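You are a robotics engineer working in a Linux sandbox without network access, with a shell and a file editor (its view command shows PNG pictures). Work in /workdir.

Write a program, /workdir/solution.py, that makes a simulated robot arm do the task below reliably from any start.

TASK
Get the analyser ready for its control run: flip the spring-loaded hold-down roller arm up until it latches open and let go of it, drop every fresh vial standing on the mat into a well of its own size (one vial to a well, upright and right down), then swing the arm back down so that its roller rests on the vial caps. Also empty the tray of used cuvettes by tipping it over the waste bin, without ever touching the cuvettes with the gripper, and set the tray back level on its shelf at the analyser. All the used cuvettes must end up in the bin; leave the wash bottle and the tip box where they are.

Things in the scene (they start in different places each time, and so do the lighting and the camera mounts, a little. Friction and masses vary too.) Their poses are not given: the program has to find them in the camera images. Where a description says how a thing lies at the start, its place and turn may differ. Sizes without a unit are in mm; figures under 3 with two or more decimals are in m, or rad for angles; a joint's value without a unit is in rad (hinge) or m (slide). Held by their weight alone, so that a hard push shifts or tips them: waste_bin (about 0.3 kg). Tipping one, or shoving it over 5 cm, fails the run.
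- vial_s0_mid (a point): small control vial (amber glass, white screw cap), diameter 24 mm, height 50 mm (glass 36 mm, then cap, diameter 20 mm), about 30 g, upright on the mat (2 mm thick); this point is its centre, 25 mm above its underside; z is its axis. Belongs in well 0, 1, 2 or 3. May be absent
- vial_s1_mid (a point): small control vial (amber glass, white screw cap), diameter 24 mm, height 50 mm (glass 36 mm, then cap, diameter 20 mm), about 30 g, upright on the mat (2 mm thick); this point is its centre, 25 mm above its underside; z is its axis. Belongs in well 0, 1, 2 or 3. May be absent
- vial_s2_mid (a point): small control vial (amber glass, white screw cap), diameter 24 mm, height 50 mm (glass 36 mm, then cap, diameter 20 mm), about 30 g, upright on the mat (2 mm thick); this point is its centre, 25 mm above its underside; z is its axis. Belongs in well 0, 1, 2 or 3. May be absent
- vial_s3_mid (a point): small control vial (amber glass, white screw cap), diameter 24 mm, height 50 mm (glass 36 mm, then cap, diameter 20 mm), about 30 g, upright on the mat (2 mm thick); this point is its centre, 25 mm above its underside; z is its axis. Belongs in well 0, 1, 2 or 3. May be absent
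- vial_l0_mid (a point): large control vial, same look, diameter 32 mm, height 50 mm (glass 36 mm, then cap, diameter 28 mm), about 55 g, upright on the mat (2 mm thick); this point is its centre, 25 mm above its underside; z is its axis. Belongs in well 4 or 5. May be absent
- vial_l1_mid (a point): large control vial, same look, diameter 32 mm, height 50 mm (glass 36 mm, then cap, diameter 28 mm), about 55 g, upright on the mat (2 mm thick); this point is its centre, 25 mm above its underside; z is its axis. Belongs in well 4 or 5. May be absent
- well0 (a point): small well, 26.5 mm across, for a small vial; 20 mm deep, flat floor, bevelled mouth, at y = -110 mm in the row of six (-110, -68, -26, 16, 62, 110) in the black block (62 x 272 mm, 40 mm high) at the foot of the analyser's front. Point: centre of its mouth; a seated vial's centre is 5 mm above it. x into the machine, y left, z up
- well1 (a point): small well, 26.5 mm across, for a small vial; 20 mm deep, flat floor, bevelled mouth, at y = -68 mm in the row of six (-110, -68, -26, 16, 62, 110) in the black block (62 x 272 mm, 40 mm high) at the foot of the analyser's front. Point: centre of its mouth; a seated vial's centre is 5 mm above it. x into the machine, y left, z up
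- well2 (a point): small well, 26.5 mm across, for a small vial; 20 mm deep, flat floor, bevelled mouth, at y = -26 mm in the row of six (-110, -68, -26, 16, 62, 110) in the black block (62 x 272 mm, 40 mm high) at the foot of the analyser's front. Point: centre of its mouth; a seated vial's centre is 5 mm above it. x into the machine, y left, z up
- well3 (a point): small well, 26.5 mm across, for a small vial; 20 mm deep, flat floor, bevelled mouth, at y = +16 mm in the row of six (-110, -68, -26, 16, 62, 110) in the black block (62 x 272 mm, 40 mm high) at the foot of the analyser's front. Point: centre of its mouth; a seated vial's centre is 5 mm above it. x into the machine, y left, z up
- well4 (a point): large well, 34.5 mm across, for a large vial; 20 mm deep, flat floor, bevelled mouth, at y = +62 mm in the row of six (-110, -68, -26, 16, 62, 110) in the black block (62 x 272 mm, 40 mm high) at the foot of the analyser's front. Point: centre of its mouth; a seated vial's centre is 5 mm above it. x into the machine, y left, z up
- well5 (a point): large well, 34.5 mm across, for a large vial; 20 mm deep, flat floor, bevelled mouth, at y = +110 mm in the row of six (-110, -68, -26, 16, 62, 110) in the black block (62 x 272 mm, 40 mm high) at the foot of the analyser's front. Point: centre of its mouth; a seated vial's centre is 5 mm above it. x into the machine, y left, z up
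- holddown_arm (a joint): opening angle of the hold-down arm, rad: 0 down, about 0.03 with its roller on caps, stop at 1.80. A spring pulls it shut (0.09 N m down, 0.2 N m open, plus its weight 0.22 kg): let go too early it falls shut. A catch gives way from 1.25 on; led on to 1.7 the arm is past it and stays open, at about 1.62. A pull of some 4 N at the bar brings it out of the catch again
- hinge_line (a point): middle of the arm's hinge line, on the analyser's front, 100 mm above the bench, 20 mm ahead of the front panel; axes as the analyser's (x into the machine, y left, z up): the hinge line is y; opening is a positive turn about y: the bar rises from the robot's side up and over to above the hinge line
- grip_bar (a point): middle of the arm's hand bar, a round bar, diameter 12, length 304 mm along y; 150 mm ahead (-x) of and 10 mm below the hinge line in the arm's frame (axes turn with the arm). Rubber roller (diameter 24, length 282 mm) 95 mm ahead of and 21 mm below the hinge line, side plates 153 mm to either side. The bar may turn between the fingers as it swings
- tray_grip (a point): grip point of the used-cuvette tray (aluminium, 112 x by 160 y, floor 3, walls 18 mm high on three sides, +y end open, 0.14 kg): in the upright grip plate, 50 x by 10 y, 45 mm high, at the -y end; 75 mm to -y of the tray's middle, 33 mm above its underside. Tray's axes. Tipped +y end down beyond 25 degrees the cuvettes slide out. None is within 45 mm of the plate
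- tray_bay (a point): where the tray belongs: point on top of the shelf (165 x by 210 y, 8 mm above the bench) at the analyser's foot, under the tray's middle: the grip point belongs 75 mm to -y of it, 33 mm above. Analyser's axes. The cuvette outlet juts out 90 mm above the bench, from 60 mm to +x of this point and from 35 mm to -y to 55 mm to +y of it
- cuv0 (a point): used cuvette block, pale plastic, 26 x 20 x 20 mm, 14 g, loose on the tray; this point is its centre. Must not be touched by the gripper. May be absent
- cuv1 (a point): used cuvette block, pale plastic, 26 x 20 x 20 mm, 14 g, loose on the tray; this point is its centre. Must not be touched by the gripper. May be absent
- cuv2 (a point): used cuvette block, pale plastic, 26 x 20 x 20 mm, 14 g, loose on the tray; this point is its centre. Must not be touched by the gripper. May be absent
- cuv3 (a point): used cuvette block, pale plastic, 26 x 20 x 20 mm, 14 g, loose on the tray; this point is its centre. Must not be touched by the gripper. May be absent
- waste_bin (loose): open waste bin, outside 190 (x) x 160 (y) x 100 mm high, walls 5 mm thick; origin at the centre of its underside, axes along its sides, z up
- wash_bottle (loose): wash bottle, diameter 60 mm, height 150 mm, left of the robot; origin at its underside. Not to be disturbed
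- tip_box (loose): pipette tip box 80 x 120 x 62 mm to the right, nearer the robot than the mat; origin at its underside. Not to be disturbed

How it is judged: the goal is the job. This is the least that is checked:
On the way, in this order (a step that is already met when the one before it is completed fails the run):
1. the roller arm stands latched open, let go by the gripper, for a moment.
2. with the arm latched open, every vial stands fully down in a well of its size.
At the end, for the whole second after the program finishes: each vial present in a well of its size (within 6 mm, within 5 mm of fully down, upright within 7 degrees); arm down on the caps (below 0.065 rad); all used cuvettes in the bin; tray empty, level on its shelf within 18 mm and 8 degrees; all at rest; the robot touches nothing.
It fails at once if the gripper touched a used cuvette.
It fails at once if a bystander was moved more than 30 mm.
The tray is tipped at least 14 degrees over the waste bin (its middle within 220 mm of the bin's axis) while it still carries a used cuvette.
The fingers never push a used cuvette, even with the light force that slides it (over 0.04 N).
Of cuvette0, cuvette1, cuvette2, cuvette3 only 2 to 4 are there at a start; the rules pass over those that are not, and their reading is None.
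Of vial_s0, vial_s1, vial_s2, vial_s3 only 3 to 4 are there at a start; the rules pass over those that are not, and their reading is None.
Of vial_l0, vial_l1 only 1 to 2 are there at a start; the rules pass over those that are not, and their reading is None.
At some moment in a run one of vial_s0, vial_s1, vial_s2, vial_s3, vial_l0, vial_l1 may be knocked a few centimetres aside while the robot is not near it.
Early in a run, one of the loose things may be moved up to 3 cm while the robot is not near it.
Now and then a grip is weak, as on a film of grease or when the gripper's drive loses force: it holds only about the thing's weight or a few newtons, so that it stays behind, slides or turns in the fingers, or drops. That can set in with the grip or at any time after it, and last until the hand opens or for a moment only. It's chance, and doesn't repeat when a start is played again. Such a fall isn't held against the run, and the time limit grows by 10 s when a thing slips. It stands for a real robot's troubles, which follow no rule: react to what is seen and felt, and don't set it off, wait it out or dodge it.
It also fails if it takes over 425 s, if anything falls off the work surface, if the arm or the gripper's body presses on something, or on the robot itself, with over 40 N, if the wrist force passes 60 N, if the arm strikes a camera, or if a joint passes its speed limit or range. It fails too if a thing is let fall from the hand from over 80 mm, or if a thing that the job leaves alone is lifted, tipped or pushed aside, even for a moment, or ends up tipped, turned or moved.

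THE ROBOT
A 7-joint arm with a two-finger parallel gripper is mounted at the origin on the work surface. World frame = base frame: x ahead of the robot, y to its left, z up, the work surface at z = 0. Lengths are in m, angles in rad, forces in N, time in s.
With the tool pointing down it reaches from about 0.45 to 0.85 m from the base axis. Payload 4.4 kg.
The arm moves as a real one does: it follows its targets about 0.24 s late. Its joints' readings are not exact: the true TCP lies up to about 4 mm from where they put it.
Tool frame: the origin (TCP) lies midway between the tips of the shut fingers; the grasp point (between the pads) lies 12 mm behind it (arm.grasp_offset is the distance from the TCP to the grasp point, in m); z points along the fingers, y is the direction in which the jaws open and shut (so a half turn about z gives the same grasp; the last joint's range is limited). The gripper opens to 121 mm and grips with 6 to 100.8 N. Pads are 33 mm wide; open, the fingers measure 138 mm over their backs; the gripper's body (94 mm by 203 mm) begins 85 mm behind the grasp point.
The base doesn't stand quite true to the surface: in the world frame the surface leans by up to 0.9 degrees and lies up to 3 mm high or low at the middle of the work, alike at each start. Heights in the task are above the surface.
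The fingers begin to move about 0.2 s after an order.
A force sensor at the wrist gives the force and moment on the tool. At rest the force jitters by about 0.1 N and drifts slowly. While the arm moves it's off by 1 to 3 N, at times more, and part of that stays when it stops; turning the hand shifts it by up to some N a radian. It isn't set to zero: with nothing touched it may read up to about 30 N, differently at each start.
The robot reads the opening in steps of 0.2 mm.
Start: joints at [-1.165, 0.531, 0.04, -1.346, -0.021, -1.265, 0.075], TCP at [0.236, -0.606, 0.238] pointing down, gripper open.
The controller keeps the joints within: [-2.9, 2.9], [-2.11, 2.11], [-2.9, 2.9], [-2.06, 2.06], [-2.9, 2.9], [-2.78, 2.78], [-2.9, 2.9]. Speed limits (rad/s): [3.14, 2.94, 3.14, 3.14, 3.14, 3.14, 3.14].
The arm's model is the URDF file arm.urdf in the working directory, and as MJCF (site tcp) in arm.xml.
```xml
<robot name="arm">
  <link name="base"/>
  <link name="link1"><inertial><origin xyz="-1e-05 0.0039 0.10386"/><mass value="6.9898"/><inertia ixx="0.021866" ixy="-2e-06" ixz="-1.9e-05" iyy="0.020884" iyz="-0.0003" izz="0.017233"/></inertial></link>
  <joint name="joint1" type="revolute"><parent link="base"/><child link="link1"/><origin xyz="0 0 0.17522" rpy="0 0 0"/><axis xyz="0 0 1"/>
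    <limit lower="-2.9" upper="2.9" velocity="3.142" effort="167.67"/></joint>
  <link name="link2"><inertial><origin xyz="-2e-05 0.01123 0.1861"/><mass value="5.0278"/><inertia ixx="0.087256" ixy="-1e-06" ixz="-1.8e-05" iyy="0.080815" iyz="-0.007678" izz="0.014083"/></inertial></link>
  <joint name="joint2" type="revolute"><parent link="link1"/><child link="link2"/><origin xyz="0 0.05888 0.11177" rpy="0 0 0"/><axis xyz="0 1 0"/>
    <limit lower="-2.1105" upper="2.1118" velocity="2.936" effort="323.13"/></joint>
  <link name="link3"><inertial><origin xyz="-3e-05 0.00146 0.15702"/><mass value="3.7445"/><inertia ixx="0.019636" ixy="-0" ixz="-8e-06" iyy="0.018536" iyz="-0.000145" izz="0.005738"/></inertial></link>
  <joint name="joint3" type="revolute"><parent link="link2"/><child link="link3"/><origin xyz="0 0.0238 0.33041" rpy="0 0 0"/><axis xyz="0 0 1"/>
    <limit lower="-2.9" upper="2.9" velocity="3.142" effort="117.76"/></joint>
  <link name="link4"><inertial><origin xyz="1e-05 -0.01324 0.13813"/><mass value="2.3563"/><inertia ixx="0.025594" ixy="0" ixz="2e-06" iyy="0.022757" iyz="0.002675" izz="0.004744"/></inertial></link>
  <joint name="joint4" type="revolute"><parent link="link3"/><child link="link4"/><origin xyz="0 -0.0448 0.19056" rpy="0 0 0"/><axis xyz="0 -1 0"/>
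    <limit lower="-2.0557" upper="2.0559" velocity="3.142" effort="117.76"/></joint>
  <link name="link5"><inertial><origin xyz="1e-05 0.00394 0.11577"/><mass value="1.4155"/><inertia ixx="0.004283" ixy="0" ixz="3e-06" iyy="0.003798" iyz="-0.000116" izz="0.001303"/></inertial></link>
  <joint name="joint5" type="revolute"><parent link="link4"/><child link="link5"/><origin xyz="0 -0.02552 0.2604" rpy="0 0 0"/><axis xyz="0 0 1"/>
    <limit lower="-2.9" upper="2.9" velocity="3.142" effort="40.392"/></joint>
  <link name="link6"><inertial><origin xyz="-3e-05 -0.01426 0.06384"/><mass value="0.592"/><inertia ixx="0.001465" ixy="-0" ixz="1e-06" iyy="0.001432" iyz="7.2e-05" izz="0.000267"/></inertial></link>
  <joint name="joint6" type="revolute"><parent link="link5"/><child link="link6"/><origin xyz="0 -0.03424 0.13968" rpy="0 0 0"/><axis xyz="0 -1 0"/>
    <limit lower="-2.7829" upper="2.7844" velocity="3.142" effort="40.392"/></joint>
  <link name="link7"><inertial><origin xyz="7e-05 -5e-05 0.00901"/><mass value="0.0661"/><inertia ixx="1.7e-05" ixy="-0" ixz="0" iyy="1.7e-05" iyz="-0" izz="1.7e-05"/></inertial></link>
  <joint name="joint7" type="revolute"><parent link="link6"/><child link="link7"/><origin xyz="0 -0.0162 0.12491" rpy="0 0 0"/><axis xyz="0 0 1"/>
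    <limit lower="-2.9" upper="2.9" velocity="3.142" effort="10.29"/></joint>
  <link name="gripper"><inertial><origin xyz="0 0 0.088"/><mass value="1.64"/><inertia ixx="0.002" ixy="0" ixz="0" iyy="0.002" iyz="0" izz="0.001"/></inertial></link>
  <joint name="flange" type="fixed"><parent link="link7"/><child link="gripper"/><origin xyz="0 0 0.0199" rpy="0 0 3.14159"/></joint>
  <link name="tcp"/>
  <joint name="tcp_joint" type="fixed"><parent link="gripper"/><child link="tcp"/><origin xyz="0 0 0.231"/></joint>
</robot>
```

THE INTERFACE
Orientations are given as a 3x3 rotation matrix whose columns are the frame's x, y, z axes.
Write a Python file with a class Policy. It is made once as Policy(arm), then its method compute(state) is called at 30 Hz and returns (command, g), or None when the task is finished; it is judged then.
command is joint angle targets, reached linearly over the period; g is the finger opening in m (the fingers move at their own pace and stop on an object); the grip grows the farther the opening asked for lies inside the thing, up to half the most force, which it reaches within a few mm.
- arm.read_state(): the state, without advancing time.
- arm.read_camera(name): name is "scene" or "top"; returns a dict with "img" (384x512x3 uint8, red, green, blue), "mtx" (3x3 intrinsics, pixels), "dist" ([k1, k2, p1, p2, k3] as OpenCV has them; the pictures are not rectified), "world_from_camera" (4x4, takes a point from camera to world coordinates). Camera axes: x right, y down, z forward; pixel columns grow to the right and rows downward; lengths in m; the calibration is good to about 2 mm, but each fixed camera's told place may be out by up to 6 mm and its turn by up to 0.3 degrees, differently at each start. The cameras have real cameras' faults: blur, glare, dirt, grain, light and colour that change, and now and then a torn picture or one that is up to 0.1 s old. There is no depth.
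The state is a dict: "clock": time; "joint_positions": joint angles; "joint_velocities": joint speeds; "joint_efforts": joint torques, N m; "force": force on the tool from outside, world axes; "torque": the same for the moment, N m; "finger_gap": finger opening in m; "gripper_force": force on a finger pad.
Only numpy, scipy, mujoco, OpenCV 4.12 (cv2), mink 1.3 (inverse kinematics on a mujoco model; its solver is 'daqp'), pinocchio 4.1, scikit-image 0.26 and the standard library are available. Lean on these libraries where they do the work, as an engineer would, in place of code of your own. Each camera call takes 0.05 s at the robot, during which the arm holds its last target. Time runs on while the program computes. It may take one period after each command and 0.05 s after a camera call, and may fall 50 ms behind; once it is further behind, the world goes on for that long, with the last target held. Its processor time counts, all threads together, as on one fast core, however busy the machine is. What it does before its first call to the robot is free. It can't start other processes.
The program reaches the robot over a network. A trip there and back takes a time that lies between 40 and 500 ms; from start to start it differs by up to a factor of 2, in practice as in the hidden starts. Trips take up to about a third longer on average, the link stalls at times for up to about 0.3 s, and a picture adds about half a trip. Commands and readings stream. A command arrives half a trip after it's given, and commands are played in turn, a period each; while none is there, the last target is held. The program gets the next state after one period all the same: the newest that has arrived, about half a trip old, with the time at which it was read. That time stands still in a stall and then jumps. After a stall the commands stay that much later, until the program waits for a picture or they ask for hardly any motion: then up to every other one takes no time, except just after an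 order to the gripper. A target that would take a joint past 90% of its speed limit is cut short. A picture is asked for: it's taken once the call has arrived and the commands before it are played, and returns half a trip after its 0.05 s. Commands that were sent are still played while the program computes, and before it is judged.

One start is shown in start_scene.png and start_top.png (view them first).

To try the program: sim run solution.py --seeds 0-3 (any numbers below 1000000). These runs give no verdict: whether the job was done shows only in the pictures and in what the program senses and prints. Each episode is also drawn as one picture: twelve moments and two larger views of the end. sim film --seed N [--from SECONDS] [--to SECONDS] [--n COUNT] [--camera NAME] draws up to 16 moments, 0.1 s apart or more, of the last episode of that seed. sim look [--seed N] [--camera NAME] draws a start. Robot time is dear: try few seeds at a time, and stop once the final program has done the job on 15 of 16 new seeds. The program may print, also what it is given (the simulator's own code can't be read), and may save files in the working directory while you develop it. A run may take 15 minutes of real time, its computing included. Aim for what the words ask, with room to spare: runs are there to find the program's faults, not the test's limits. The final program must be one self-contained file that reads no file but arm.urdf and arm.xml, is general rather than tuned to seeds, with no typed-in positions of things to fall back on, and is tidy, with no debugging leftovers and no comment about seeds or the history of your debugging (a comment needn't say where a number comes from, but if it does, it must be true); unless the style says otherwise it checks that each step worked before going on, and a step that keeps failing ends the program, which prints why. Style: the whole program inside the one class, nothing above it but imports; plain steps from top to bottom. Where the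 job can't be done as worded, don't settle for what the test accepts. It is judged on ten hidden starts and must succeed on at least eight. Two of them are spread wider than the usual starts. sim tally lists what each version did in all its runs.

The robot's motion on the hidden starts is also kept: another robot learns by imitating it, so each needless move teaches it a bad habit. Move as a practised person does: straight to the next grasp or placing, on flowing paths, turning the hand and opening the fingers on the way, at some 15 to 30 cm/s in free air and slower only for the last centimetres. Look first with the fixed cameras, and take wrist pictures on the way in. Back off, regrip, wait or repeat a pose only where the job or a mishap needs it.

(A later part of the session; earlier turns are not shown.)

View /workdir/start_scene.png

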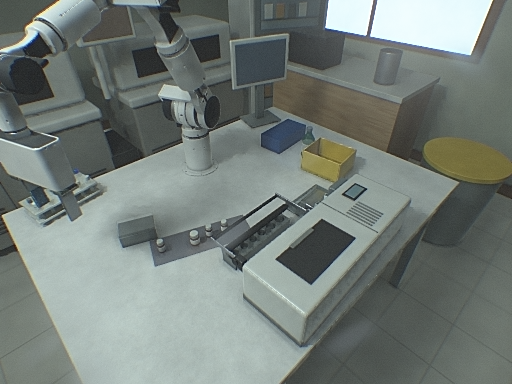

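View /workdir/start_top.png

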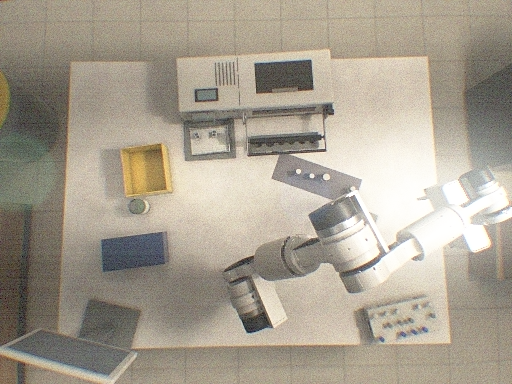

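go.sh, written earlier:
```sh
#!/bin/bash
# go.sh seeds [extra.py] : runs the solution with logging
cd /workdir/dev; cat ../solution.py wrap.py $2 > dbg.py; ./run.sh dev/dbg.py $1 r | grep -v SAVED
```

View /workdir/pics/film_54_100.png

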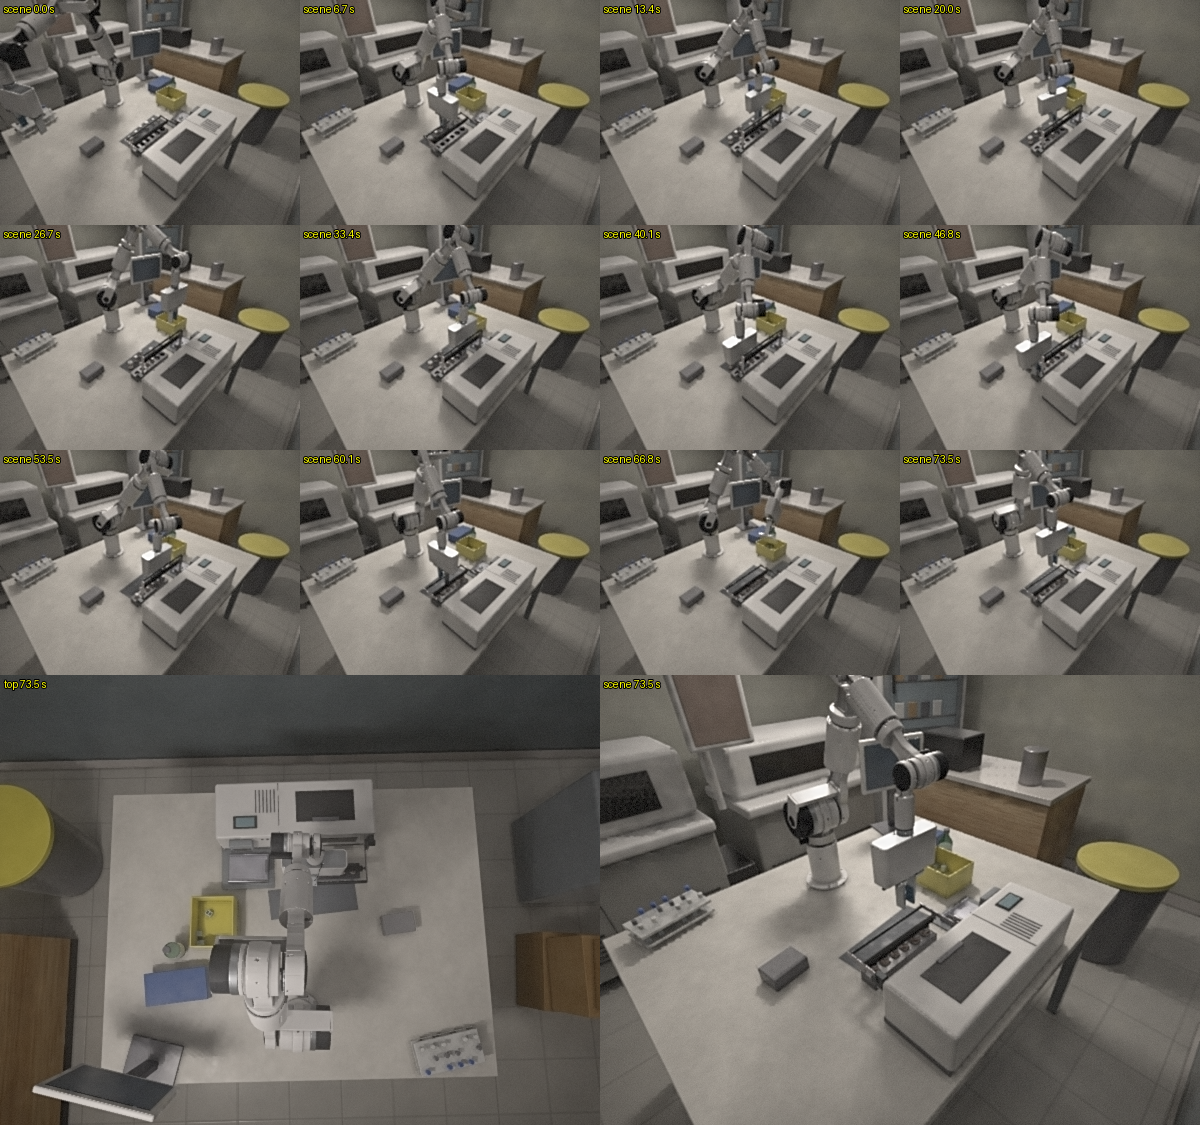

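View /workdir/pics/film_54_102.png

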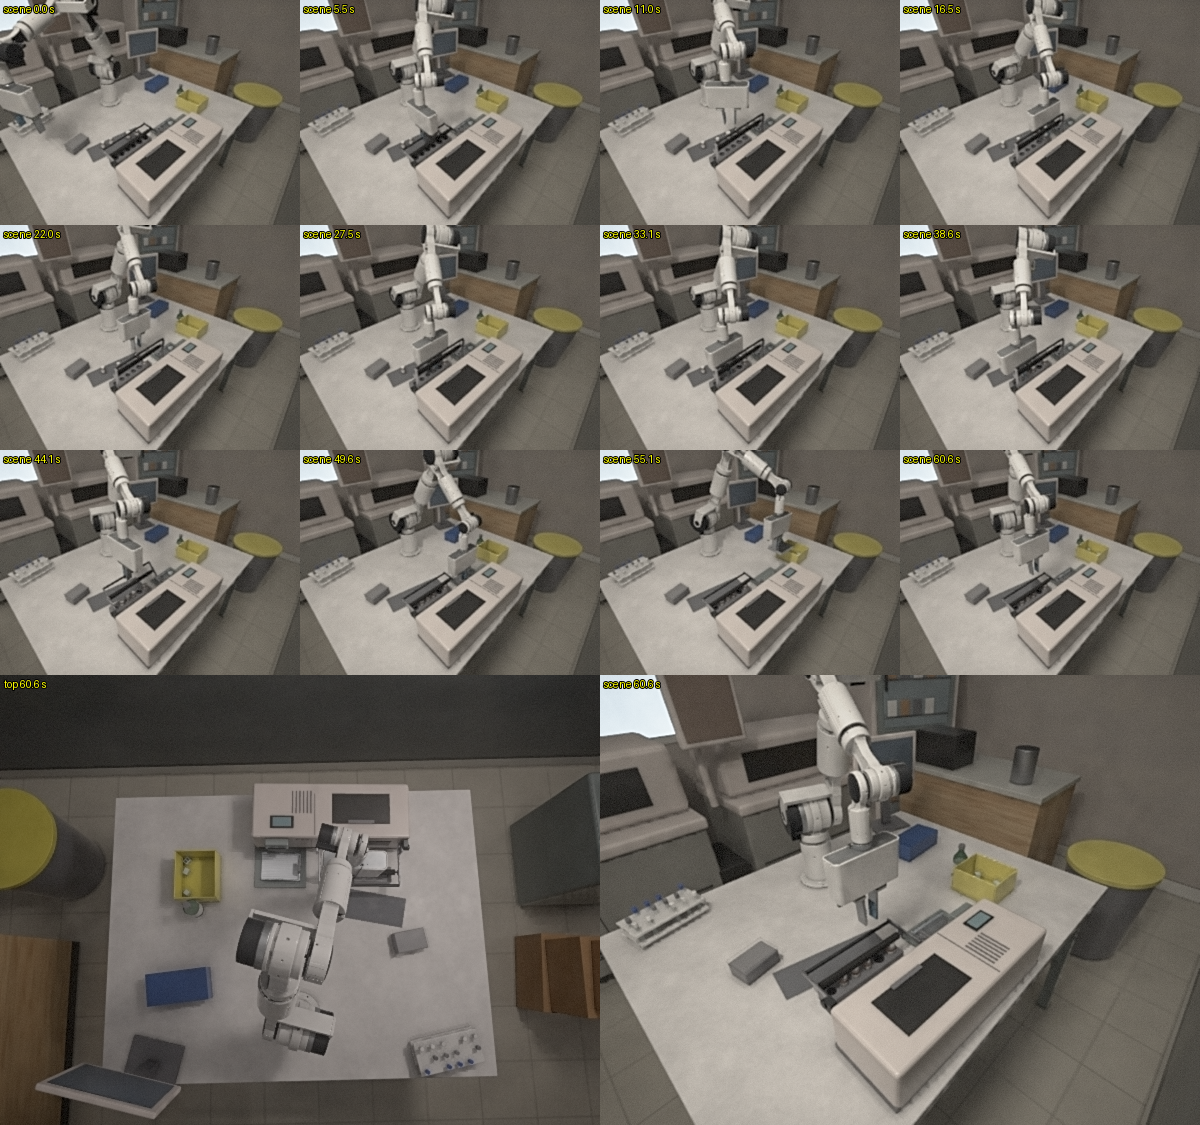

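```bash
cd /workdir/dev && ./go.sh 100,102 | grep -v -e corr -e tray -e bin; cat > cv.py <<'E'
from off import *
P=policy(); ims=[]
for n in sys.argv[1:]:
    p,V,L=replay(P,n)
    for v in V[2:]:
        if v['rec']['arm_angle']<1: continue
        p.arm_angle=1.62; p.offset=v['rec']['off']; vs=v['rec']['vials']
        if not vs: continue
        c=p.project(v,np.array([-.2,np.mean([x['place'][1] for x in vs]),.05])).astype(int); r=50
        im=cv2.resize(v['img'][c[1]-r:c[1]+r,c[0]-r:c[0]+r],(400,400),interpolation=cv2.INTER_CUBIC).clip(0,255).astype(np.uint8)
        for x in vs:
            cap=np.r_[x['place'],.052]; m,_,q,w=p.fit_cap(v,cap,p.CAP_RADII[x['size']],True); vis=p.visible(v,cap[None])[0]
            u=((p.project(v,cap)-c+r+.5)*4).astype(int); ok=vis and q>.28 and np.linalg.norm(m-cap)<.005
            cv2.circle(im,tuple(u),2,(0,255,0) if ok else (255,0,0),-1)
            if not ok: cv2.putText(im,'v%d q%.2f d%.1f'%(vis,q,np.linalg.norm(m-cap)*1e3),(u[0]-40,u[1]+50),0,.5,(255,255,0))
        cv2.putText(im,n+' %.1f'%v['rec']['st']['clock'],(2,14),0,.5,(255,0,0)); ims.append(im)
while len(ims)%5: ims.append(0*im)
save('m',np.vstack([np.hstack(ims[i:i+5]) for i in range(0,len(ims),5)]))
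E
python cv.py r100 r102
```

View /workdir/pics/m.png

```text
seed 100: ran (72.5 s, 0.72 s of it while the program computed)
  peaks (forces smoothed over 0.04 s; joint_speed as a share of its limit): {'wrist_N': 13.68, 'joint_speed': 0.54}
  printed:
    0.7 list sw 0.58 L(-210,80)? s(-209,26)? s(-201,136)? s(-198,187)? s(-193,-28)? L(-181,-86)?
    7.3 release peak 9 F [-6.1  2.8 -1.6] gap 11.4 f 14.2
    8.7 up True
    8.7 conf s(-209,26) s(-201,136) s(-193,-29) L(-182,-86) L(-176,93)? s(-198,187)
    8.7 list sw 0.58 s(-209,26) s(-201,136) s(-193,-29) L(-182,-86) L(-176,93)? s(-198,187)
    15.2 release peak 3 F [-0.2 -0.1 -0.6] gap 23.4 f 18.3
    16.0 conf s(-209,26)? s(-201,136)? s(-193,-29) L(-182,-86) L(-176,93)?
    17.7 conf s(-209,26) s(-201,136) s(-193,-29) L(-182,-86) L(-176,93)?
    22.1 release peak 8 F [-0.3 -0.2  0.2] gap 23.4 f 19.1
    22.9 conf s(-209,26)? s(-193,-29)? L(-182,-86) L(-176,93)?
    24.5 conf s(-209,26) s(-193,-29) L(-182,-86) L(-176,93)?
    A vial is not seen where it stood.
    27.0 conf s(-209,26) s(-193,-28) L(-181,-87) L(-176,93)?
    27.0 list sw 0.58 s(-209,26) s(-193,-28) L(-181,-87) L(-176,93)?
    27.0 fallen None
    28.7 conf s(-209,26) s(-193,-28) L(-181,-87) L(-176,93)?
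    32.7 release peak 8 F [0.1 0.3 0. ] gap 31.4 f 20.4
    38.5 release peak 6 F [-0.4  1.  -1.4] gap 23.4 f 19.4
    39.4 conf s(-193,-28)? L(-181,-87)?
    44.9 release peak 8 F [0.4 0.1 0.5] gap 23.4 f 19.5
    45.8 conf L(-181,-87)?
    51.5 release peak 8 F [ 0.1  0.2 -0. ] gap 31.4 f 20.9
    57.7 release peak 14 F [ 0.5  1.3 -1.7] gap 11.2 f 11.4
    59.2 up False
    59.2 rise -1.4
    68.3 release peak 6 F [ 1.  -0.  -2.2] gap 10.0 f 18.9
    Done.
seed 102: ran (59.99 s, 0.72 s of it while the program computed)
  peaks (forces smoothed over 0.04 s; joint_speed as a share of its limit): {'wrist_N': 20.02, 'joint_speed': 0.5}
  printed:
    0.8 list sw 0.35 s(-238,-98)? s(-232,-47)? L(-196,59)? s(-178,112)?
    7.0 release peak 19 F [ -3.5   0.8 -12.6] gap 11.5 f 27.9
    8.5 up True
    8.5 conf s(-238,-98) s(-232,-47) L(-196,59) s(-178,113)?
    8.5 list sw 0.35 s(-238,-98) s(-232,-47) L(-196,59) s(-178,113)?
    14.6 release peak 3 F [ 0.1  0.5 -1. ] gap 31.4 f 18.0
    15.5 conf s(-238,-98) s(-232,-47)? s(-178,113)?
    16.9 conf s(-238,-98) s(-232,-47)? s(-178,113)?
    A vial is not seen where it stood.
    19.4 conf s(-238,-98) s(-198,-16) s(-178,113)?
    19.4 list sw 0.35 s(-238,-98) s(-198,-16) s(-178,113)?
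    19.4 fallen None
    21.3 conf s(-238,-98) s(-198,-16) s(-178,113)?
    25.8 release peak 3 F [ 0.  0. -1.] gap 23.4 f 16.4
    26.7 conf s(-238,-98) s(-198,-16)?
    32.4 release peak 7 F [-0.1  0.  -0.5] gap 23.4 f 16.7
    38.3 release peak 7 F [ 0.3  1.  -1.1] gap 23.4 f 17.1
    44.5 release peak 15 F [-0.7 -4.2 -2.2] gap 11.2 f 10.2
    46.1 up False
    46.1 rise -2.0
    55.8 release peak 8 F [ 0.5 -0.2 -0.7] gap 10.0 f 18.8
    Done.
seed 100 drawn, picture: /workdir/pics/film_56_100.png
seed 102 drawn, picture: /workdir/pics/film_56_102.png
2 run
```

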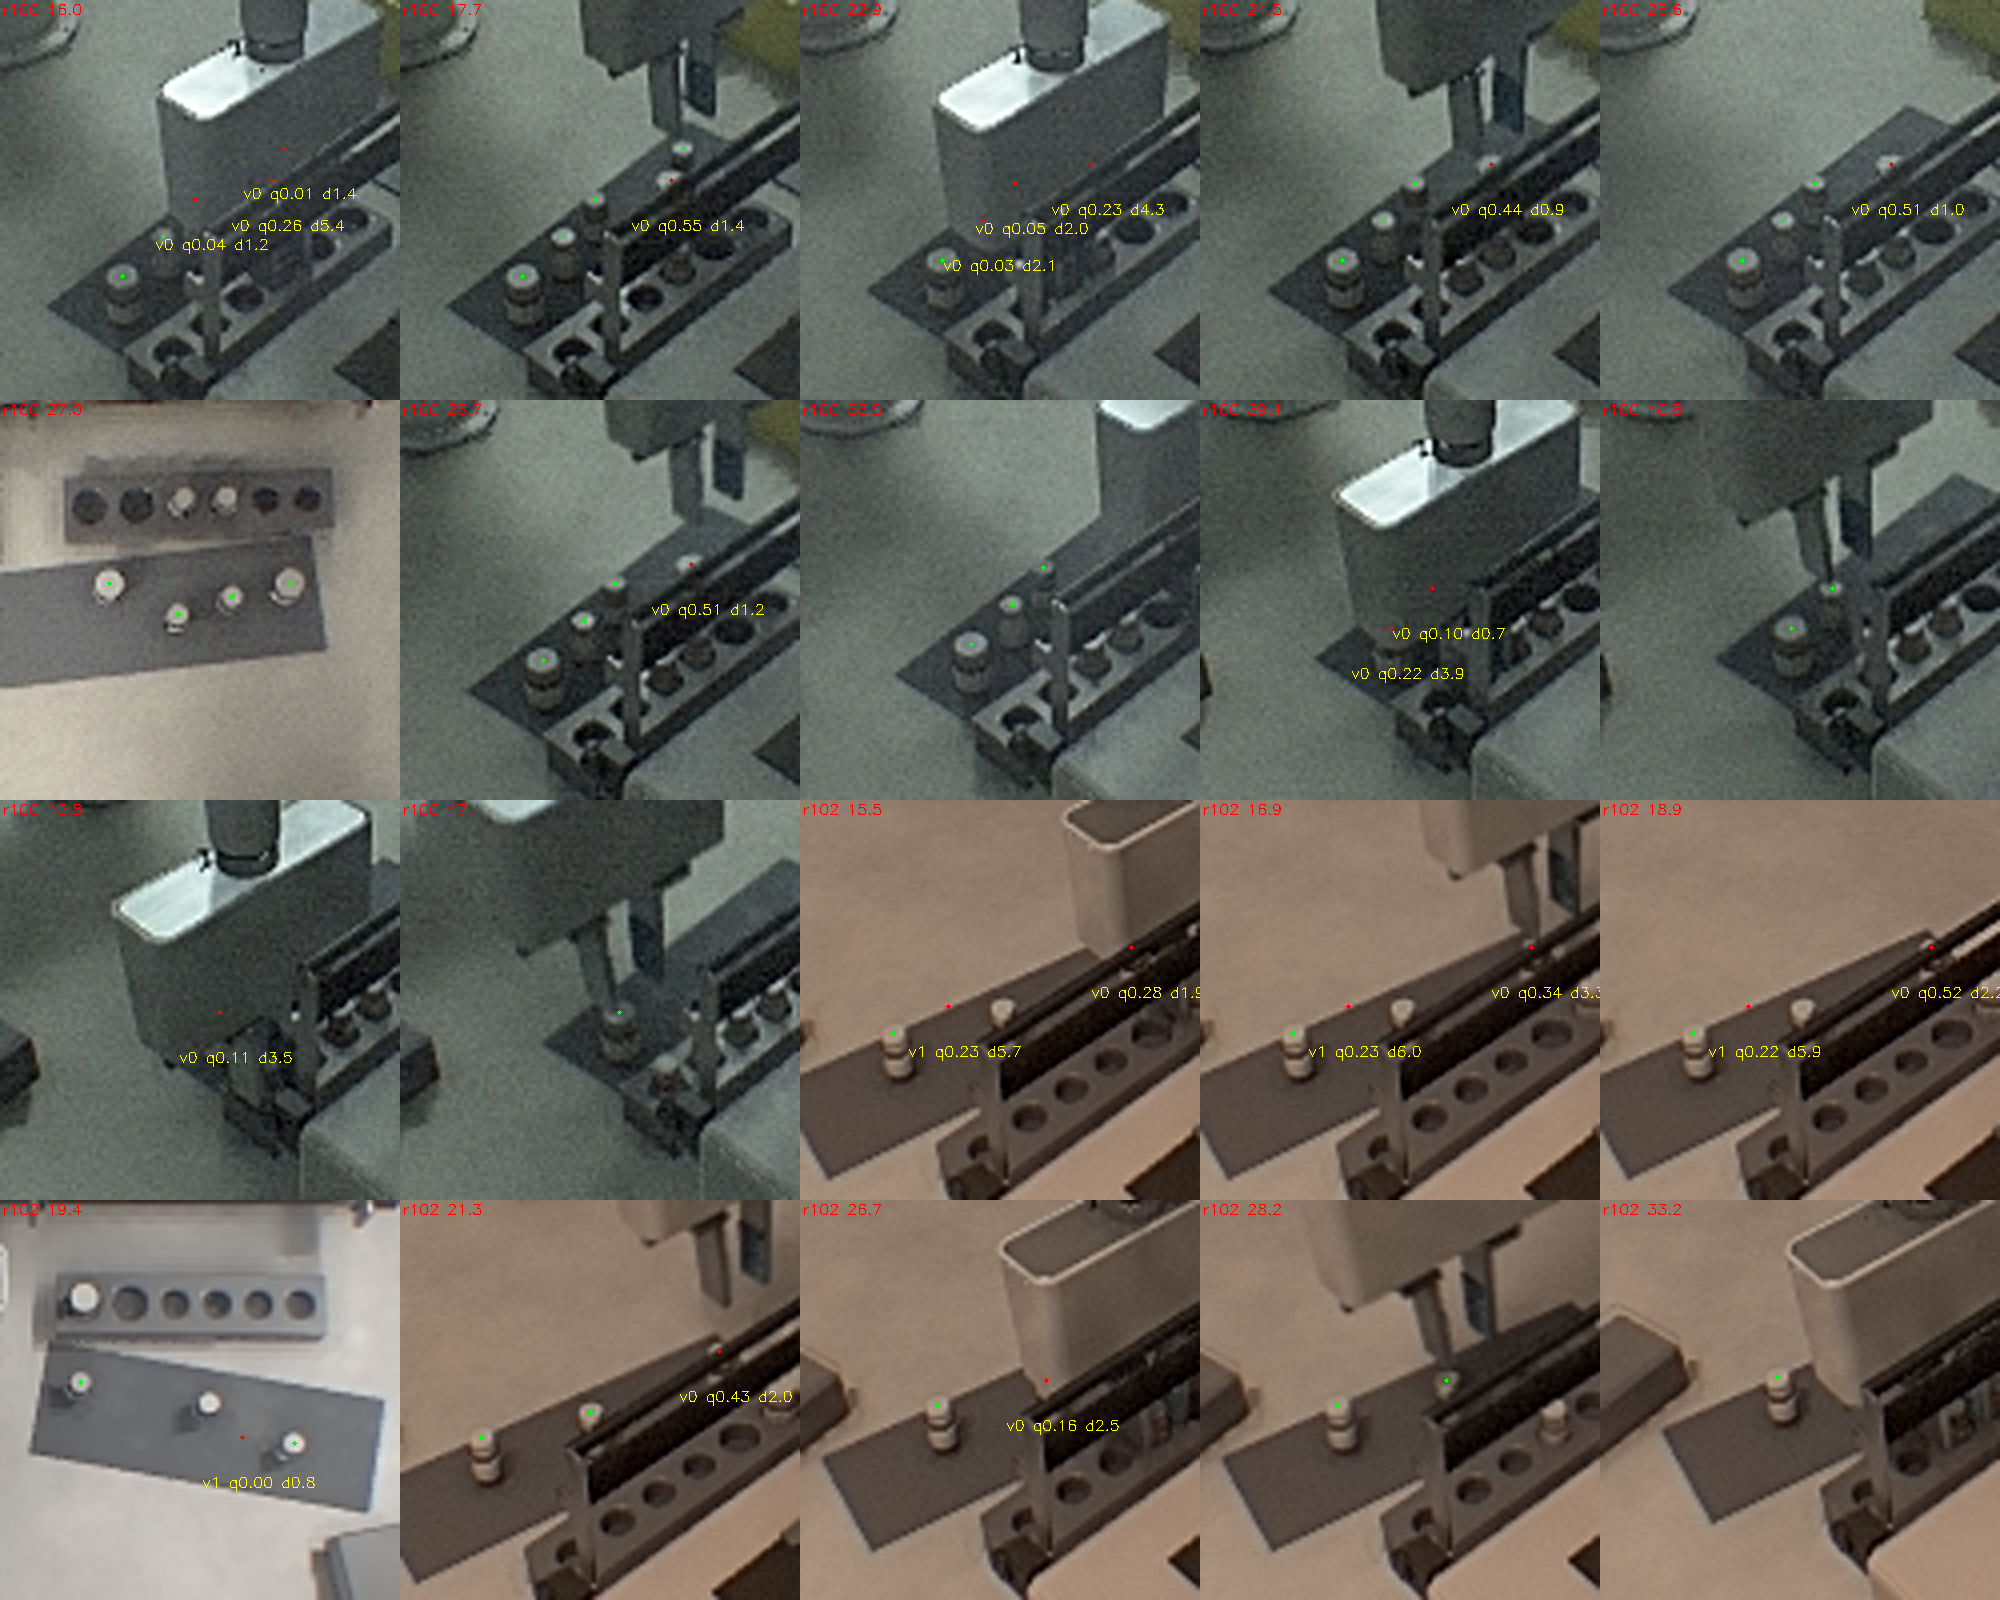

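```bash
cd /workdir/dev && cat > t.py <<'E'
from off import *
P=policy()
for n in [30,32,33,34,35,36,37,40,41,42,43,100,102]:
    p,V,L=replay(P,'r%d'%n); top=V[1]; o=[]
    for v in V[2:]:
        if v['name']!='scene' or v['rec']['arm_angle']<1 or not v['rec']['vials']: continue
        p.arm_angle=1.62; t,_=p.hand_frame(v['joints'])
        if t[2]>.06: continue
        caps=np.array([[*x['place'],.052] for x in sorted(v['rec']['vials'],key=lambda x:-x['place'][1])])
        o.append(''.join('.sTB'[a+2*b] for a,b in zip(p.visible(v,caps).astype(int),p.visible(dict(top,joints=v['joints']),caps).astype(int))))
    print(n,*o)
E
python t.py
```

```text
30 BBBBB TBBB TBB TB B
32 TTT TB T
33 TTBBB BBBB TBB TB B
34 TTBBB TBBB BBB BB B
35 BBBB BBB BB B
36 BBBB BBB BB B
37 BBBB BBB BB B
40 BBB BB B
41 BBB BB B
42 BBBB BBB BB B
43 TTB BB B
100 TTTBB TTTB BBB TT T
102 TBB TB B
```

```bash
cd /workdir/dev && cat > t.py <<'E'
from ed import Ed
with Ed() as e:
    e.fn('list_vials','''
    def list_vials(self, top, scene=None):
        """Brings the list of vials to be loaded up to date, and swivels the elbow for the nearest.

        The top camera is the more exact. Where it cannot see, the older list and the scene camera fill in.
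        """
        def near(place, things, distance):
            return any(np.linalg.norm(place - thing["place"]) < distance for thing in things)

        older, from_above, from_the_side = self.vials, self.find_caps(top), self.find_caps(scene) if scene else []
        self.vials = [cap for cap in from_above if cap["sure"]]
        sizes = [cap["size"] for cap in self.vials if cap["quality"] > self.PLAIN]
        sizes += [size for y, size in self.WELLS.items() if y not in self.free_wells]
        self.vial_count = max(self.vial_count, max(sizes.count(self.SMALL), 3) + max(sizes.count(self.LARGE), 1))
        for vial in older:
            vial["just_seen"] = near(vial["place"], from_above, 0.003)
            hidden = not self.visible(top, self.cap_of(vial)[None])[0]
            if (vial["just_seen"] or hidden) and not near(vial["place"], self.vials, 0.02):
                self.vials.append(vial)
        self.vials += [cap for cap in from_the_side if cap["sure"] and not near(cap["place"], self.vials, 0.045)]
        # Off the mat a white cap shows only faintly; it counts if a vial is missing and both cameras agree.
        for cap in sorted(from_above, key=lambda cap: -cap["quality"]):
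            if (self.vial_is_missing() and near(cap["place"], from_the_side, 0.005)
                    and not near(cap["place"], self.vials + self.phantoms, 0.022)):
                self.vials.append(cap)
        self.swivel_for(*(vial["place"] for vial in self.vials))
''')
    e.fn('loaded','''
    def loaded(self):
        return len(self.WELLS) - len(self.free_wells)

    def vial_is_missing(self):
        return self.loaded() + len(self.vials) < self.vial_count

    def cap_of(self, vial):
        return np.r_[vial["place"], self.MAT_TOP + self.VIAL_HEIGHT]
''')
    e.fn('confirm_vials','''
    def shows_vial(self, scene, vial):
        """Whether a scene picture shows the vial standing in its place."""
        cap = self.cap_of(vial)
        middle, _, quality, _ = self.fit_cap(scene, cap, self.CAP_RADII[vial["size"]], sized=True)
        return self.visible(scene, cap[None])[0] and quality > 0.28 and np.linalg.norm(middle - cap) < 0.005
''')
    e.rep('"sure": sure, "quality": quality}','"quality": quality, "sure": sure, "just_seen": True}')
    e.rep('''            self.confirm_vials(self.picture("scene"))
            if not vial["just_seen"] and not just_counted:
                print("A vial is not seen where it stood.")
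''','''            if not just_counted and not self.shows_vial(self.picture("scene"), vial):
                print("A vial is not seen where it stood.")
''')
    e.rep('''        if not vial["just_seen"]:
            yield from self.move(*way_out, (self.pose([*vial["place"], 0.105], vial["size"] + 0.012), self.FAST))
            way_out = []
            if not just_counted and not''','''        if not vial["just_seen"]:
            yield from self.move(*way_out, (self.pose([*vial["place"], 0.105], vial["size"] + 0.012), self.FAST))
            way_out = []
            if not''')
    e.rep("load_a_vial(way_out, just_counted=not way_out)","load_a_vial(way_out)")
    e.rep("way_out, just_counted):","way_out):")
    e.rep('''vial["place"][1] + 0.06 * vial["just_seen"])''','''(vial["just_seen"], vial["place"][1]))''')
    e.rep('''            scene = self.picture("scene")
            if not self.confirm_vials(scene):
                self.list_vials(self.picture("top"), scene)
''','''            top = self.picture("top")
            self.list_vials(top)
            if self.vial_is_missing():
                self.list_vials(top, self.picture("scene"))
''')
    e.rep('''vial["sure"] and vial["just_seen"]]''','''vial["sure"] and self.shows_vial(scene, vial)]''')
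    e.rep('''        for vial in self.vials:
            vial["just_seen"] = False       # the hand has a long way back, so it looks again on arriving
''','')
    e.rep("while self.vials or self.loaded() < self.vial_count","while self.vials or self.vial_is_missing()")
    e.rep("Takes the vials from left to right, which keeps the rest in the scene camera's view.","Takes the vials from left to right, which keeps the rest in the top camera's view.")
w=open('wrap.py').read(); a=w.index('    def confirm_vials'); b=w.index('    def correct_hand')
w=w[:a]+w[b:]
w=w.replace("'' if x.get('just_seen') else '?')","'%.2f'%x['quality']+('' if x.get('just_seen') else '?'))")
open('wrap.py','w').write(w)
E
python t.py; sed -n '/def load_vials/,/def stand_up/p' ../solution.py
```

```text
    def load_vials(self):
        """Takes the vials from left to right, which keeps the rest in the top camera's view."""
        top = self.on_arm(self.BAR, self.LATCHED)
        way_out = [(self.raised(self.hand, 0.04), self.BRISK),
                   (self.pose(top + [-0.06, 0, 0.03], self.hand[6], yaw=-1.3), self.FAST)]
        fallen, mishaps = None, 0
        while self.vials or self.vial_is_missing():
            if self.vials:
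                if (yield from self.load_a_vial(way_out)):
                    way_out = [(self.raised(self.hand, 0.04), self.BRISK)]
                    continue
            elif fallen:
                yield from self.stand_up(fallen, way_out)
            elif mishaps > 1 and not way_out:
                raise self.GiveUp("a vial is missing, or lies where the hand cannot get at it")
            mishaps += 1
            if mishaps > 3 * self.TRIES:
                raise self.GiveUp("not every vial could be put into a well")
            fallen = yield from self.take_stock()
            way_out = []

    def load_a_vial(self, way_out):
        """Moves the next vial into a well; false after a mishap."""
        vial = max(self.vials, key=lambda vial: (vial["just_seen"], vial["place"][1]))
        if not vial["just_seen"]:
            yield from self.move(*way_out, (self.pose([*vial["place"], 0.105], vial["size"] + 0.012), self.FAST))
            way_out = []
            if not self.shows_vial(self.picture("scene"), vial):
                print("A vial is not seen where it stood.")
                return False

        # While the hand's offset across the jaws is unsure, it comes down a little to one side.
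        unsure = self.offset_cov[1, 1] > 0.0009 ** 2
        grasp = self.vial_grasp(vial, aside=0.003 if unsure else 0)
        yield from self.move(*way_out, (self.raised(grasp, 0.055), self.FAST),
                             (self.raised(grasp, 0.02), self.BRISK), (grasp, self.NEAR))
        self.vials = [other for other in self.vials if other is not vial]
        unloaded = self.state["force"]
        if unsure:
            yield from self.feel_vial(vial)
        if not (yield from self.grip(vial["size"])):
            print("The fingers did not get hold of the vial.")
            self.phantoms.append(vial)
            yield from self.release(grasp[6])
            return False
        tcp, axes = self.hand_frame(self.state["joint_positions"])
        place = vial["place"] - [np.polyval(self.CAP_SEEN_AT, vial["place"][1]), 0]
        in_hand = (place - tcp[:2]) @ axes[:2, 0]

        well = max(y for y, size in self.free_wells.items() if size == vial["size"])
        mouth = self.pose([self.ROW_X - in_hand, well, self.BLOCK_TOP + self.GRIP_HEIGHT], self.hand[6])
        lifted = self.raised(self.hand, 0.072)
        met_rim = False

        def watch():
            nonlocal met_rim
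            height = self.hand_frame(self.state["joint_positions"])[0][2] - mouth[2]
            met_rim |= self.hand[2] < mouth[2] and -0.005 < height < 0.02 and self.state["force"][2] - unloaded[2] > 7
            return self.hand_is_empty()

        yield from self.move((lifted, self.BRISK), (self.raised(mouth, 0.034), self.FAST),
                             (self.raised(mouth, 0.005), self.NEAR), (self.raised(mouth, -0.016), self.SLOW),
                             until=watch)
        yield from self.hold(1.5, until=lambda: watch() or self.has_arrived())
        if self.hand_is_empty():
            print("The vial slipped from the fingers.")
            self.vial_count = max(self.vial_count, self.loaded() + len(self.vials) + 1)
            return False
        push = (self.state["force"] - unloaded) @ self.axes
        if met_rim and push[2] > 7:
            # It has slid up between the fingers, so they go lower to stand it on the mat again.
            print("The vial stuck on the rim of the well.")
            self.offset_cov = self.offset_cov + np.eye(3) * 0.002 ** 2
            yield from self.move((self.raised(mouth, 0.034), self.BRISK), (lifted, self.FAST),
                                 (self.raised(lifted, -0.06), self.BRISK), (self.raised(lifted, -0.086), self.SLOW))
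            yield from self.release(grasp[6])
            return False
        wall = self.hand_frame(self.state["joint_positions"])[0][1]

        yield from self.release(vial["size"] + 0.006)
        if abs(push[1]) > 3.5:
            self.correct_hand([0, 1, 0], well - np.sign(push[1]) * 0.0013 - wall, 0.0005)
        del self.free_wells[well]
        if self.vials:
            top = self.picture("top")
            self.list_vials(top)
            if self.vial_is_missing():
                self.list_vials(top, self.picture("scene"))
        return True

    def vial_grasp(self, vial, aside):
        """The grasp on the glass that turns the hand least while the fingers clear the neighbours."""
        others = [other for other in self.vials if other is not vial]
        place, gap = np.r_[vial["place"], self.MAT_TOP + self.GRIP_HEIGHT], vial["size"] + 0.011 + 2 * aside
        grasps = [self.pose(place + aside * self.turned(yaw)[:, 1], gap, yaw=yaw)
                  for yaw in np.radians(np.arange(-90, 91, 10))]
        return max(grasps, key=lambda grasp: min(self.finger_room(grasp, others), 0.004) - 0.001 * abs(grasp[3]))

    def finger_room(self, grasp, vials=()):
        """The least distance from the open fingers to the well block's front and to these vials."""
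        things = [(vial["place"], vial["size"] / 2) for vial in vials]
        things += [((self.ROW_X - 0.031, y), 0) for y in np.linspace(-0.136, 0.136, 69)]
        places, radii = map(np.array, zip(*things))
        local = abs((places - grasp[:2]) @ self.turned(grasp[3])[:2, :2])
        return (np.linalg.norm(np.maximum(local - [0.0165, grasp[6] / 2 + 0.0085], 0), axis=1) - radii).min()

    def take_stock(self):
        """After a mishap: moves aside and sees afresh where the vials are. Returns a fallen one, if any."""
        clear = self.raised(self.hand, max(0.12 - self.hand[2], 0))
        yield from self.move((clear, self.BRISK), (self.pose([-0.16, 0.3, 0.19], 0.04), self.FAST))
        yield from self.hold(0.3)
        scene, top = self.picture("scene"), self.picture("top")
        for well, size in list(self.free_wells.items()):
            seat = np.array([self.ROW_X, well, self.BLOCK_TOP - self.WELL_DEPTH + self.VIAL_HEIGHT])
            middle, _, quality, white = self.fit_cap(top, seat, self.CAP_RADII[size], sized=True)
            beside = seat + np.array([[[-0.025, 0, -0.03], [0.026, 0.012, -0.03]]])
            block = self.sample(top["grey"], self.project(top, beside))
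            if quality > 0.25 and white > block.min() and np.linalg.norm(middle - seat) < 0.0035:
                del self.free_wells[well]
        self.vials = []
        self.list_vials(top, scene)
        standing = [vial for vial in self.vials if vial["sure"] and self.shows_vial(scene, vial)]
        fallen = self.find_fallen_vial(top, standing) if self.loaded() + len(standing) < self.vial_count else None
        if fallen:
            self.vials = [vial for vial in self.vials
                          if vial["sure"] and np.linalg.norm(vial["place"] - fallen["place"]) > 0.024]
        return fallen

    def stand_up(self, vial, way_out):
```

```bash
cd /workdir/dev && cat > t.py <<'E'
from off import *
import glob
def bands(a,b):
    a=a.mean(2).astype('f');b=b.mean(2).astype('f'); o=[]
    for y in range(0,384,32):
        (dx,dy),r=cv2.phaseCorrelate(np.c_[a[y:y+32,:110],a[y:y+32,-110:]],np.c_[b[y:y+32,:110],b[y:y+32,-110:]]); o.append(dx)
    return np.array(o)
N=0
for f in sorted(glob.glob('data/[rpd][0-9]*.pkl')):
    L,pics=loadlog(f[5:-4])
    for cam in ('top','scene'):
        I=[p['img'] for p in pics if p['cam']==cam]
        for k in range(2,len(I)):
            N+=1; d=bands(I[k],I[1])
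            if (abs(d)>.8).sum()>1: print(f,cam,k,d.round(1))
print(N)
E
python t.py
```

```text
data/d21.pkl top 2 [ 0.5  0.5  0.5  0.5  0.5  0.5  0.5  1.3 -1.2  0.5  0.5  0.5]
data/r21.pkl top 2 [ 0.5  0.5  0.5  0.5  0.5  0.5  0.5  1.3 -1.2  0.5  0.5  0.5]
380
```

```bash
cd /workdir/dev && ./go.sh 100,102,41,44 | grep -v -e corr -e tray -e bin -e ' up '
```

```text
seed 100: ran (64.97 s, 0.51 s of it while the program computed)
  peaks (forces smoothed over 0.04 s; joint_speed as a share of its limit): {'wrist_N': 13.87, 'joint_speed': 0.52}
  printed:
    0.7 list sw 0.58 L(-210,80)0.96 s(-209,26)0.93 s(-201,136)0.91 s(-198,187)0.96 s(-193,-28)0.95 L(-181,-86)0.91
    7.3 release peak 9 F [-5.7  1.9 -3.2] gap 11.4 f 15.1
    8.7 list sw 0.58 s(-209,26)0.86 s(-201,136)0.92 s(-193,-28)0.94 L(-182,-86)0.89 L(-176,93)0.86 s(-198,187)0.96?
    14.9 release peak 3 F [-0.1  0.5 -0.1] gap 23.4 f 18.4
    15.8 list sw 0.58 s(-209,26)0.81 s(-198,187)0.93 s(-193,-28)0.95 L(-181,-86)0.89 L(-176,93)0.93
    21.2 release peak 7 F [-0.4 -0.4 -1.3] gap 23.4 f 18.8
    22.0 list sw 0.58 s(-209,26)0.88 s(-193,-29)0.91 L(-181,-87)0.88 L(-176,93)0.95
    26.7 release peak 8 F [-0.7  0.2  0. ] gap 31.4 f 20.2
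    27.6 list sw 0.58 s(-209,26)0.85 s(-193,-28)0.90 L(-181,-86)0.92
    32.5 release peak 7 F [-0.3 -0.1  0.2] gap 23.4 f 19.2
    33.4 list sw 0.58 s(-193,-28)0.91 L(-181,-86)0.88
    38.1 release peak 7 F [ 0.2  1.2 -0.5] gap 23.4 f 19.3
    39.0 list sw 0.58 L(-182,-86)0.85
    44.0 release peak 7 F [-0.7 -0.  -0.8] gap 31.4 f 20.8
    50.1 release peak 13 F [-0.1 -0.  -1.8] gap 11.2 f 11.5
    51.6 rise -1.5
    60.7 release peak 7 F [ 2.1  0.6 -0.9] gap 10.0 f 18.9
    Done.
seed 102: ran (54.25 s, 0.61 s of it while the program computed)
  peaks (forces smoothed over 0.04 s; joint_speed as a share of its limit): {'wrist_N': 20.02, 'joint_speed': 0.51}
  printed:
    0.8 list sw 0.35 s(-238,-98)0.94 s(-232,-47)0.97 L(-196,59)0.97 s(-178,112)0.99
    7.0 release peak 19 F [ -3.5   0.8 -12.6] gap 11.5 f 27.9
    8.5 list sw 0.35 s(-238,-98)0.94 s(-232,-47)0.98 L(-196,59)0.98 s(-178,113)0.74
    14.7 release peak 2 F [-0.   0.4 -0.9] gap 23.4 f 16.6
    15.7 list sw 0.35 s(-238,-98)0.96 s(-232,-47)0.98 L(-196,59)0.96
    20.8 release peak 3 F [ 0.1  0.1 -0.8] gap 31.4 f 17.7
    21.6 list sw 0.35 s(-238,-98)0.93 s(-198,-16)0.96
    26.6 release peak 6 F [ 0.1 -0.4 -0.9] gap 23.4 f 16.7
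    27.5 list sw 0.35 s(-238,-98)0.94
    32.5 release peak 6 F [ 0.2  0.7 -1.7] gap 23.4 f 17.0
    38.7 release peak 14 F [-0.9  0.4 -1.5] gap 11.2 f 10.7
    40.3 rise -1.8
    50.0 release peak 7 F [ 1.2  0.5 -2.1] gap 10.0 f 18.8
    Done.
seed 41: ran (56.54 s, 0.56 s of it while the program computed)
  peaks (forces smoothed over 0.04 s; joint_speed as a share of its limit): {'wrist_N': 15.26, 'joint_speed': 0.47}
  printed:
    0.9 list sw 0.35 s(-222,36)0.99 L(-190,-183)0.93 s(-190,-70)0.98 s(-178,-127)0.97
    7.9 release peak 14 F [  0.8   0.  -12.4] gap 11.4 f 19.4
    9.6 list sw 0.35 s(-222,36)0.97 L(-190,-183)0.94 s(-190,-70)0.97 s(-178,-127)0.96
    15.8 release peak 3 F [-0.1  0.6 -0.6] gap 23.4 f 18.0
    16.8 list sw 0.35 L(-190,-183)0.94 s(-190,-70)0.95 s(-178,-127)0.96
    21.7 release peak 7 F [ 1.6  0.1 -0.2] gap 23.4 f 17.3
    22.7 list sw 0.35 L(-190,-183)0.93 s(-178,-128)0.92
    27.6 release peak 5 F [ 0.9 -0.2 -2. ] gap 23.4 f 17.5
    28.9 list sw 0.35 L(-190,-183)0.91
    34.5 release peak 6 F [ 0.3  1.3 -1.6] gap 31.4 f 18.9
    40.9 release peak 16 F [ 0.6  0.1 -0.2] gap 11.2 f 11.1
    42.7 rise -0.9
    52.1 release peak 7 F [ 1.6  0.2 -1.3] gap 10.0 f 18.8
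    Done.
seed 44: ran (65.6 s, 0.61 s of it while the program computed)
  peaks (forces smoothed over 0.04 s; joint_speed as a share of its limit): {'wrist_N': 14.08, 'joint_speed': 0.52}
  printed:
    0.8 list sw 0.37 s(-229,-127)0.96 s(-216,-74)0.96 s(-201,-14)0.96 s(-192,37)0.94 L(-193,149)0.95 L(-190,91)0.93
    7.4 release peak 15 F [ -4.3  -2.6 -10.2] gap 11.5 f 26.4
    9.0 list sw 0.37 s(-229,-127)0.96 s(-216,-74)0.96 s(-201,-14)0.96 s(-192,37)0.93 L(-190,91)0.93 L(-193,149)0.95?
    15.0 release peak 3 F [ 0.2  0.6 -1. ] gap 31.4 f 18.7
    15.9 list sw 0.37 s(-229,-127)0.95 s(-216,-73)0.92 s(-201,-14)0.95 s(-192,38)0.89 L(-193,149)0.91
    20.9 release peak 7 F [-0.1 -0.5 -0.7] gap 31.4 f 18.5
    21.7 list sw 0.37 s(-229,-127)0.96 s(-216,-74)0.94 s(-201,-14)0.96 s(-192,37)0.92
    26.6 release peak 6 F [ 1.2  0.8 -1.5] gap 23.4 f 17.7
    27.5 list sw 0.37 s(-228,-127)0.95 s(-216,-74)0.95 s(-201,-14)0.96
    32.1 release peak 8 F [0.3 0.8 0.8] gap 23.4 f 17.8
    33.0 list sw 0.37 s(-229,-127)0.97 s(-216,-74)0.97
    37.9 release peak 7 F [ 0.1 -0.3  0.1] gap 23.4 f 18.1
    38.8 list sw 0.37 s(-229,-127)0.96
    43.8 release peak 7 F [ 0.3  0.7 -0. ] gap 23.4 f 18.2
    50.0 release peak 13 F [ 0.5 -1.4 -1.8] gap 11.2 f 10.9
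    51.6 rise -1.1
    61.3 release peak 7 F [ 0.7 -0.4 -2.2] gap 10.0 f 18.8
    Done.
seed 41 drawn, picture: /workdir/pics/film_60_41.png
seed 44 drawn, picture: /workdir/pics/film_60_44.png
seed 100 drawn, picture: /workdir/pics/film_60_100.png
seed 102 drawn, picture: /workdir/pics/film_60_102.png
4 run
```

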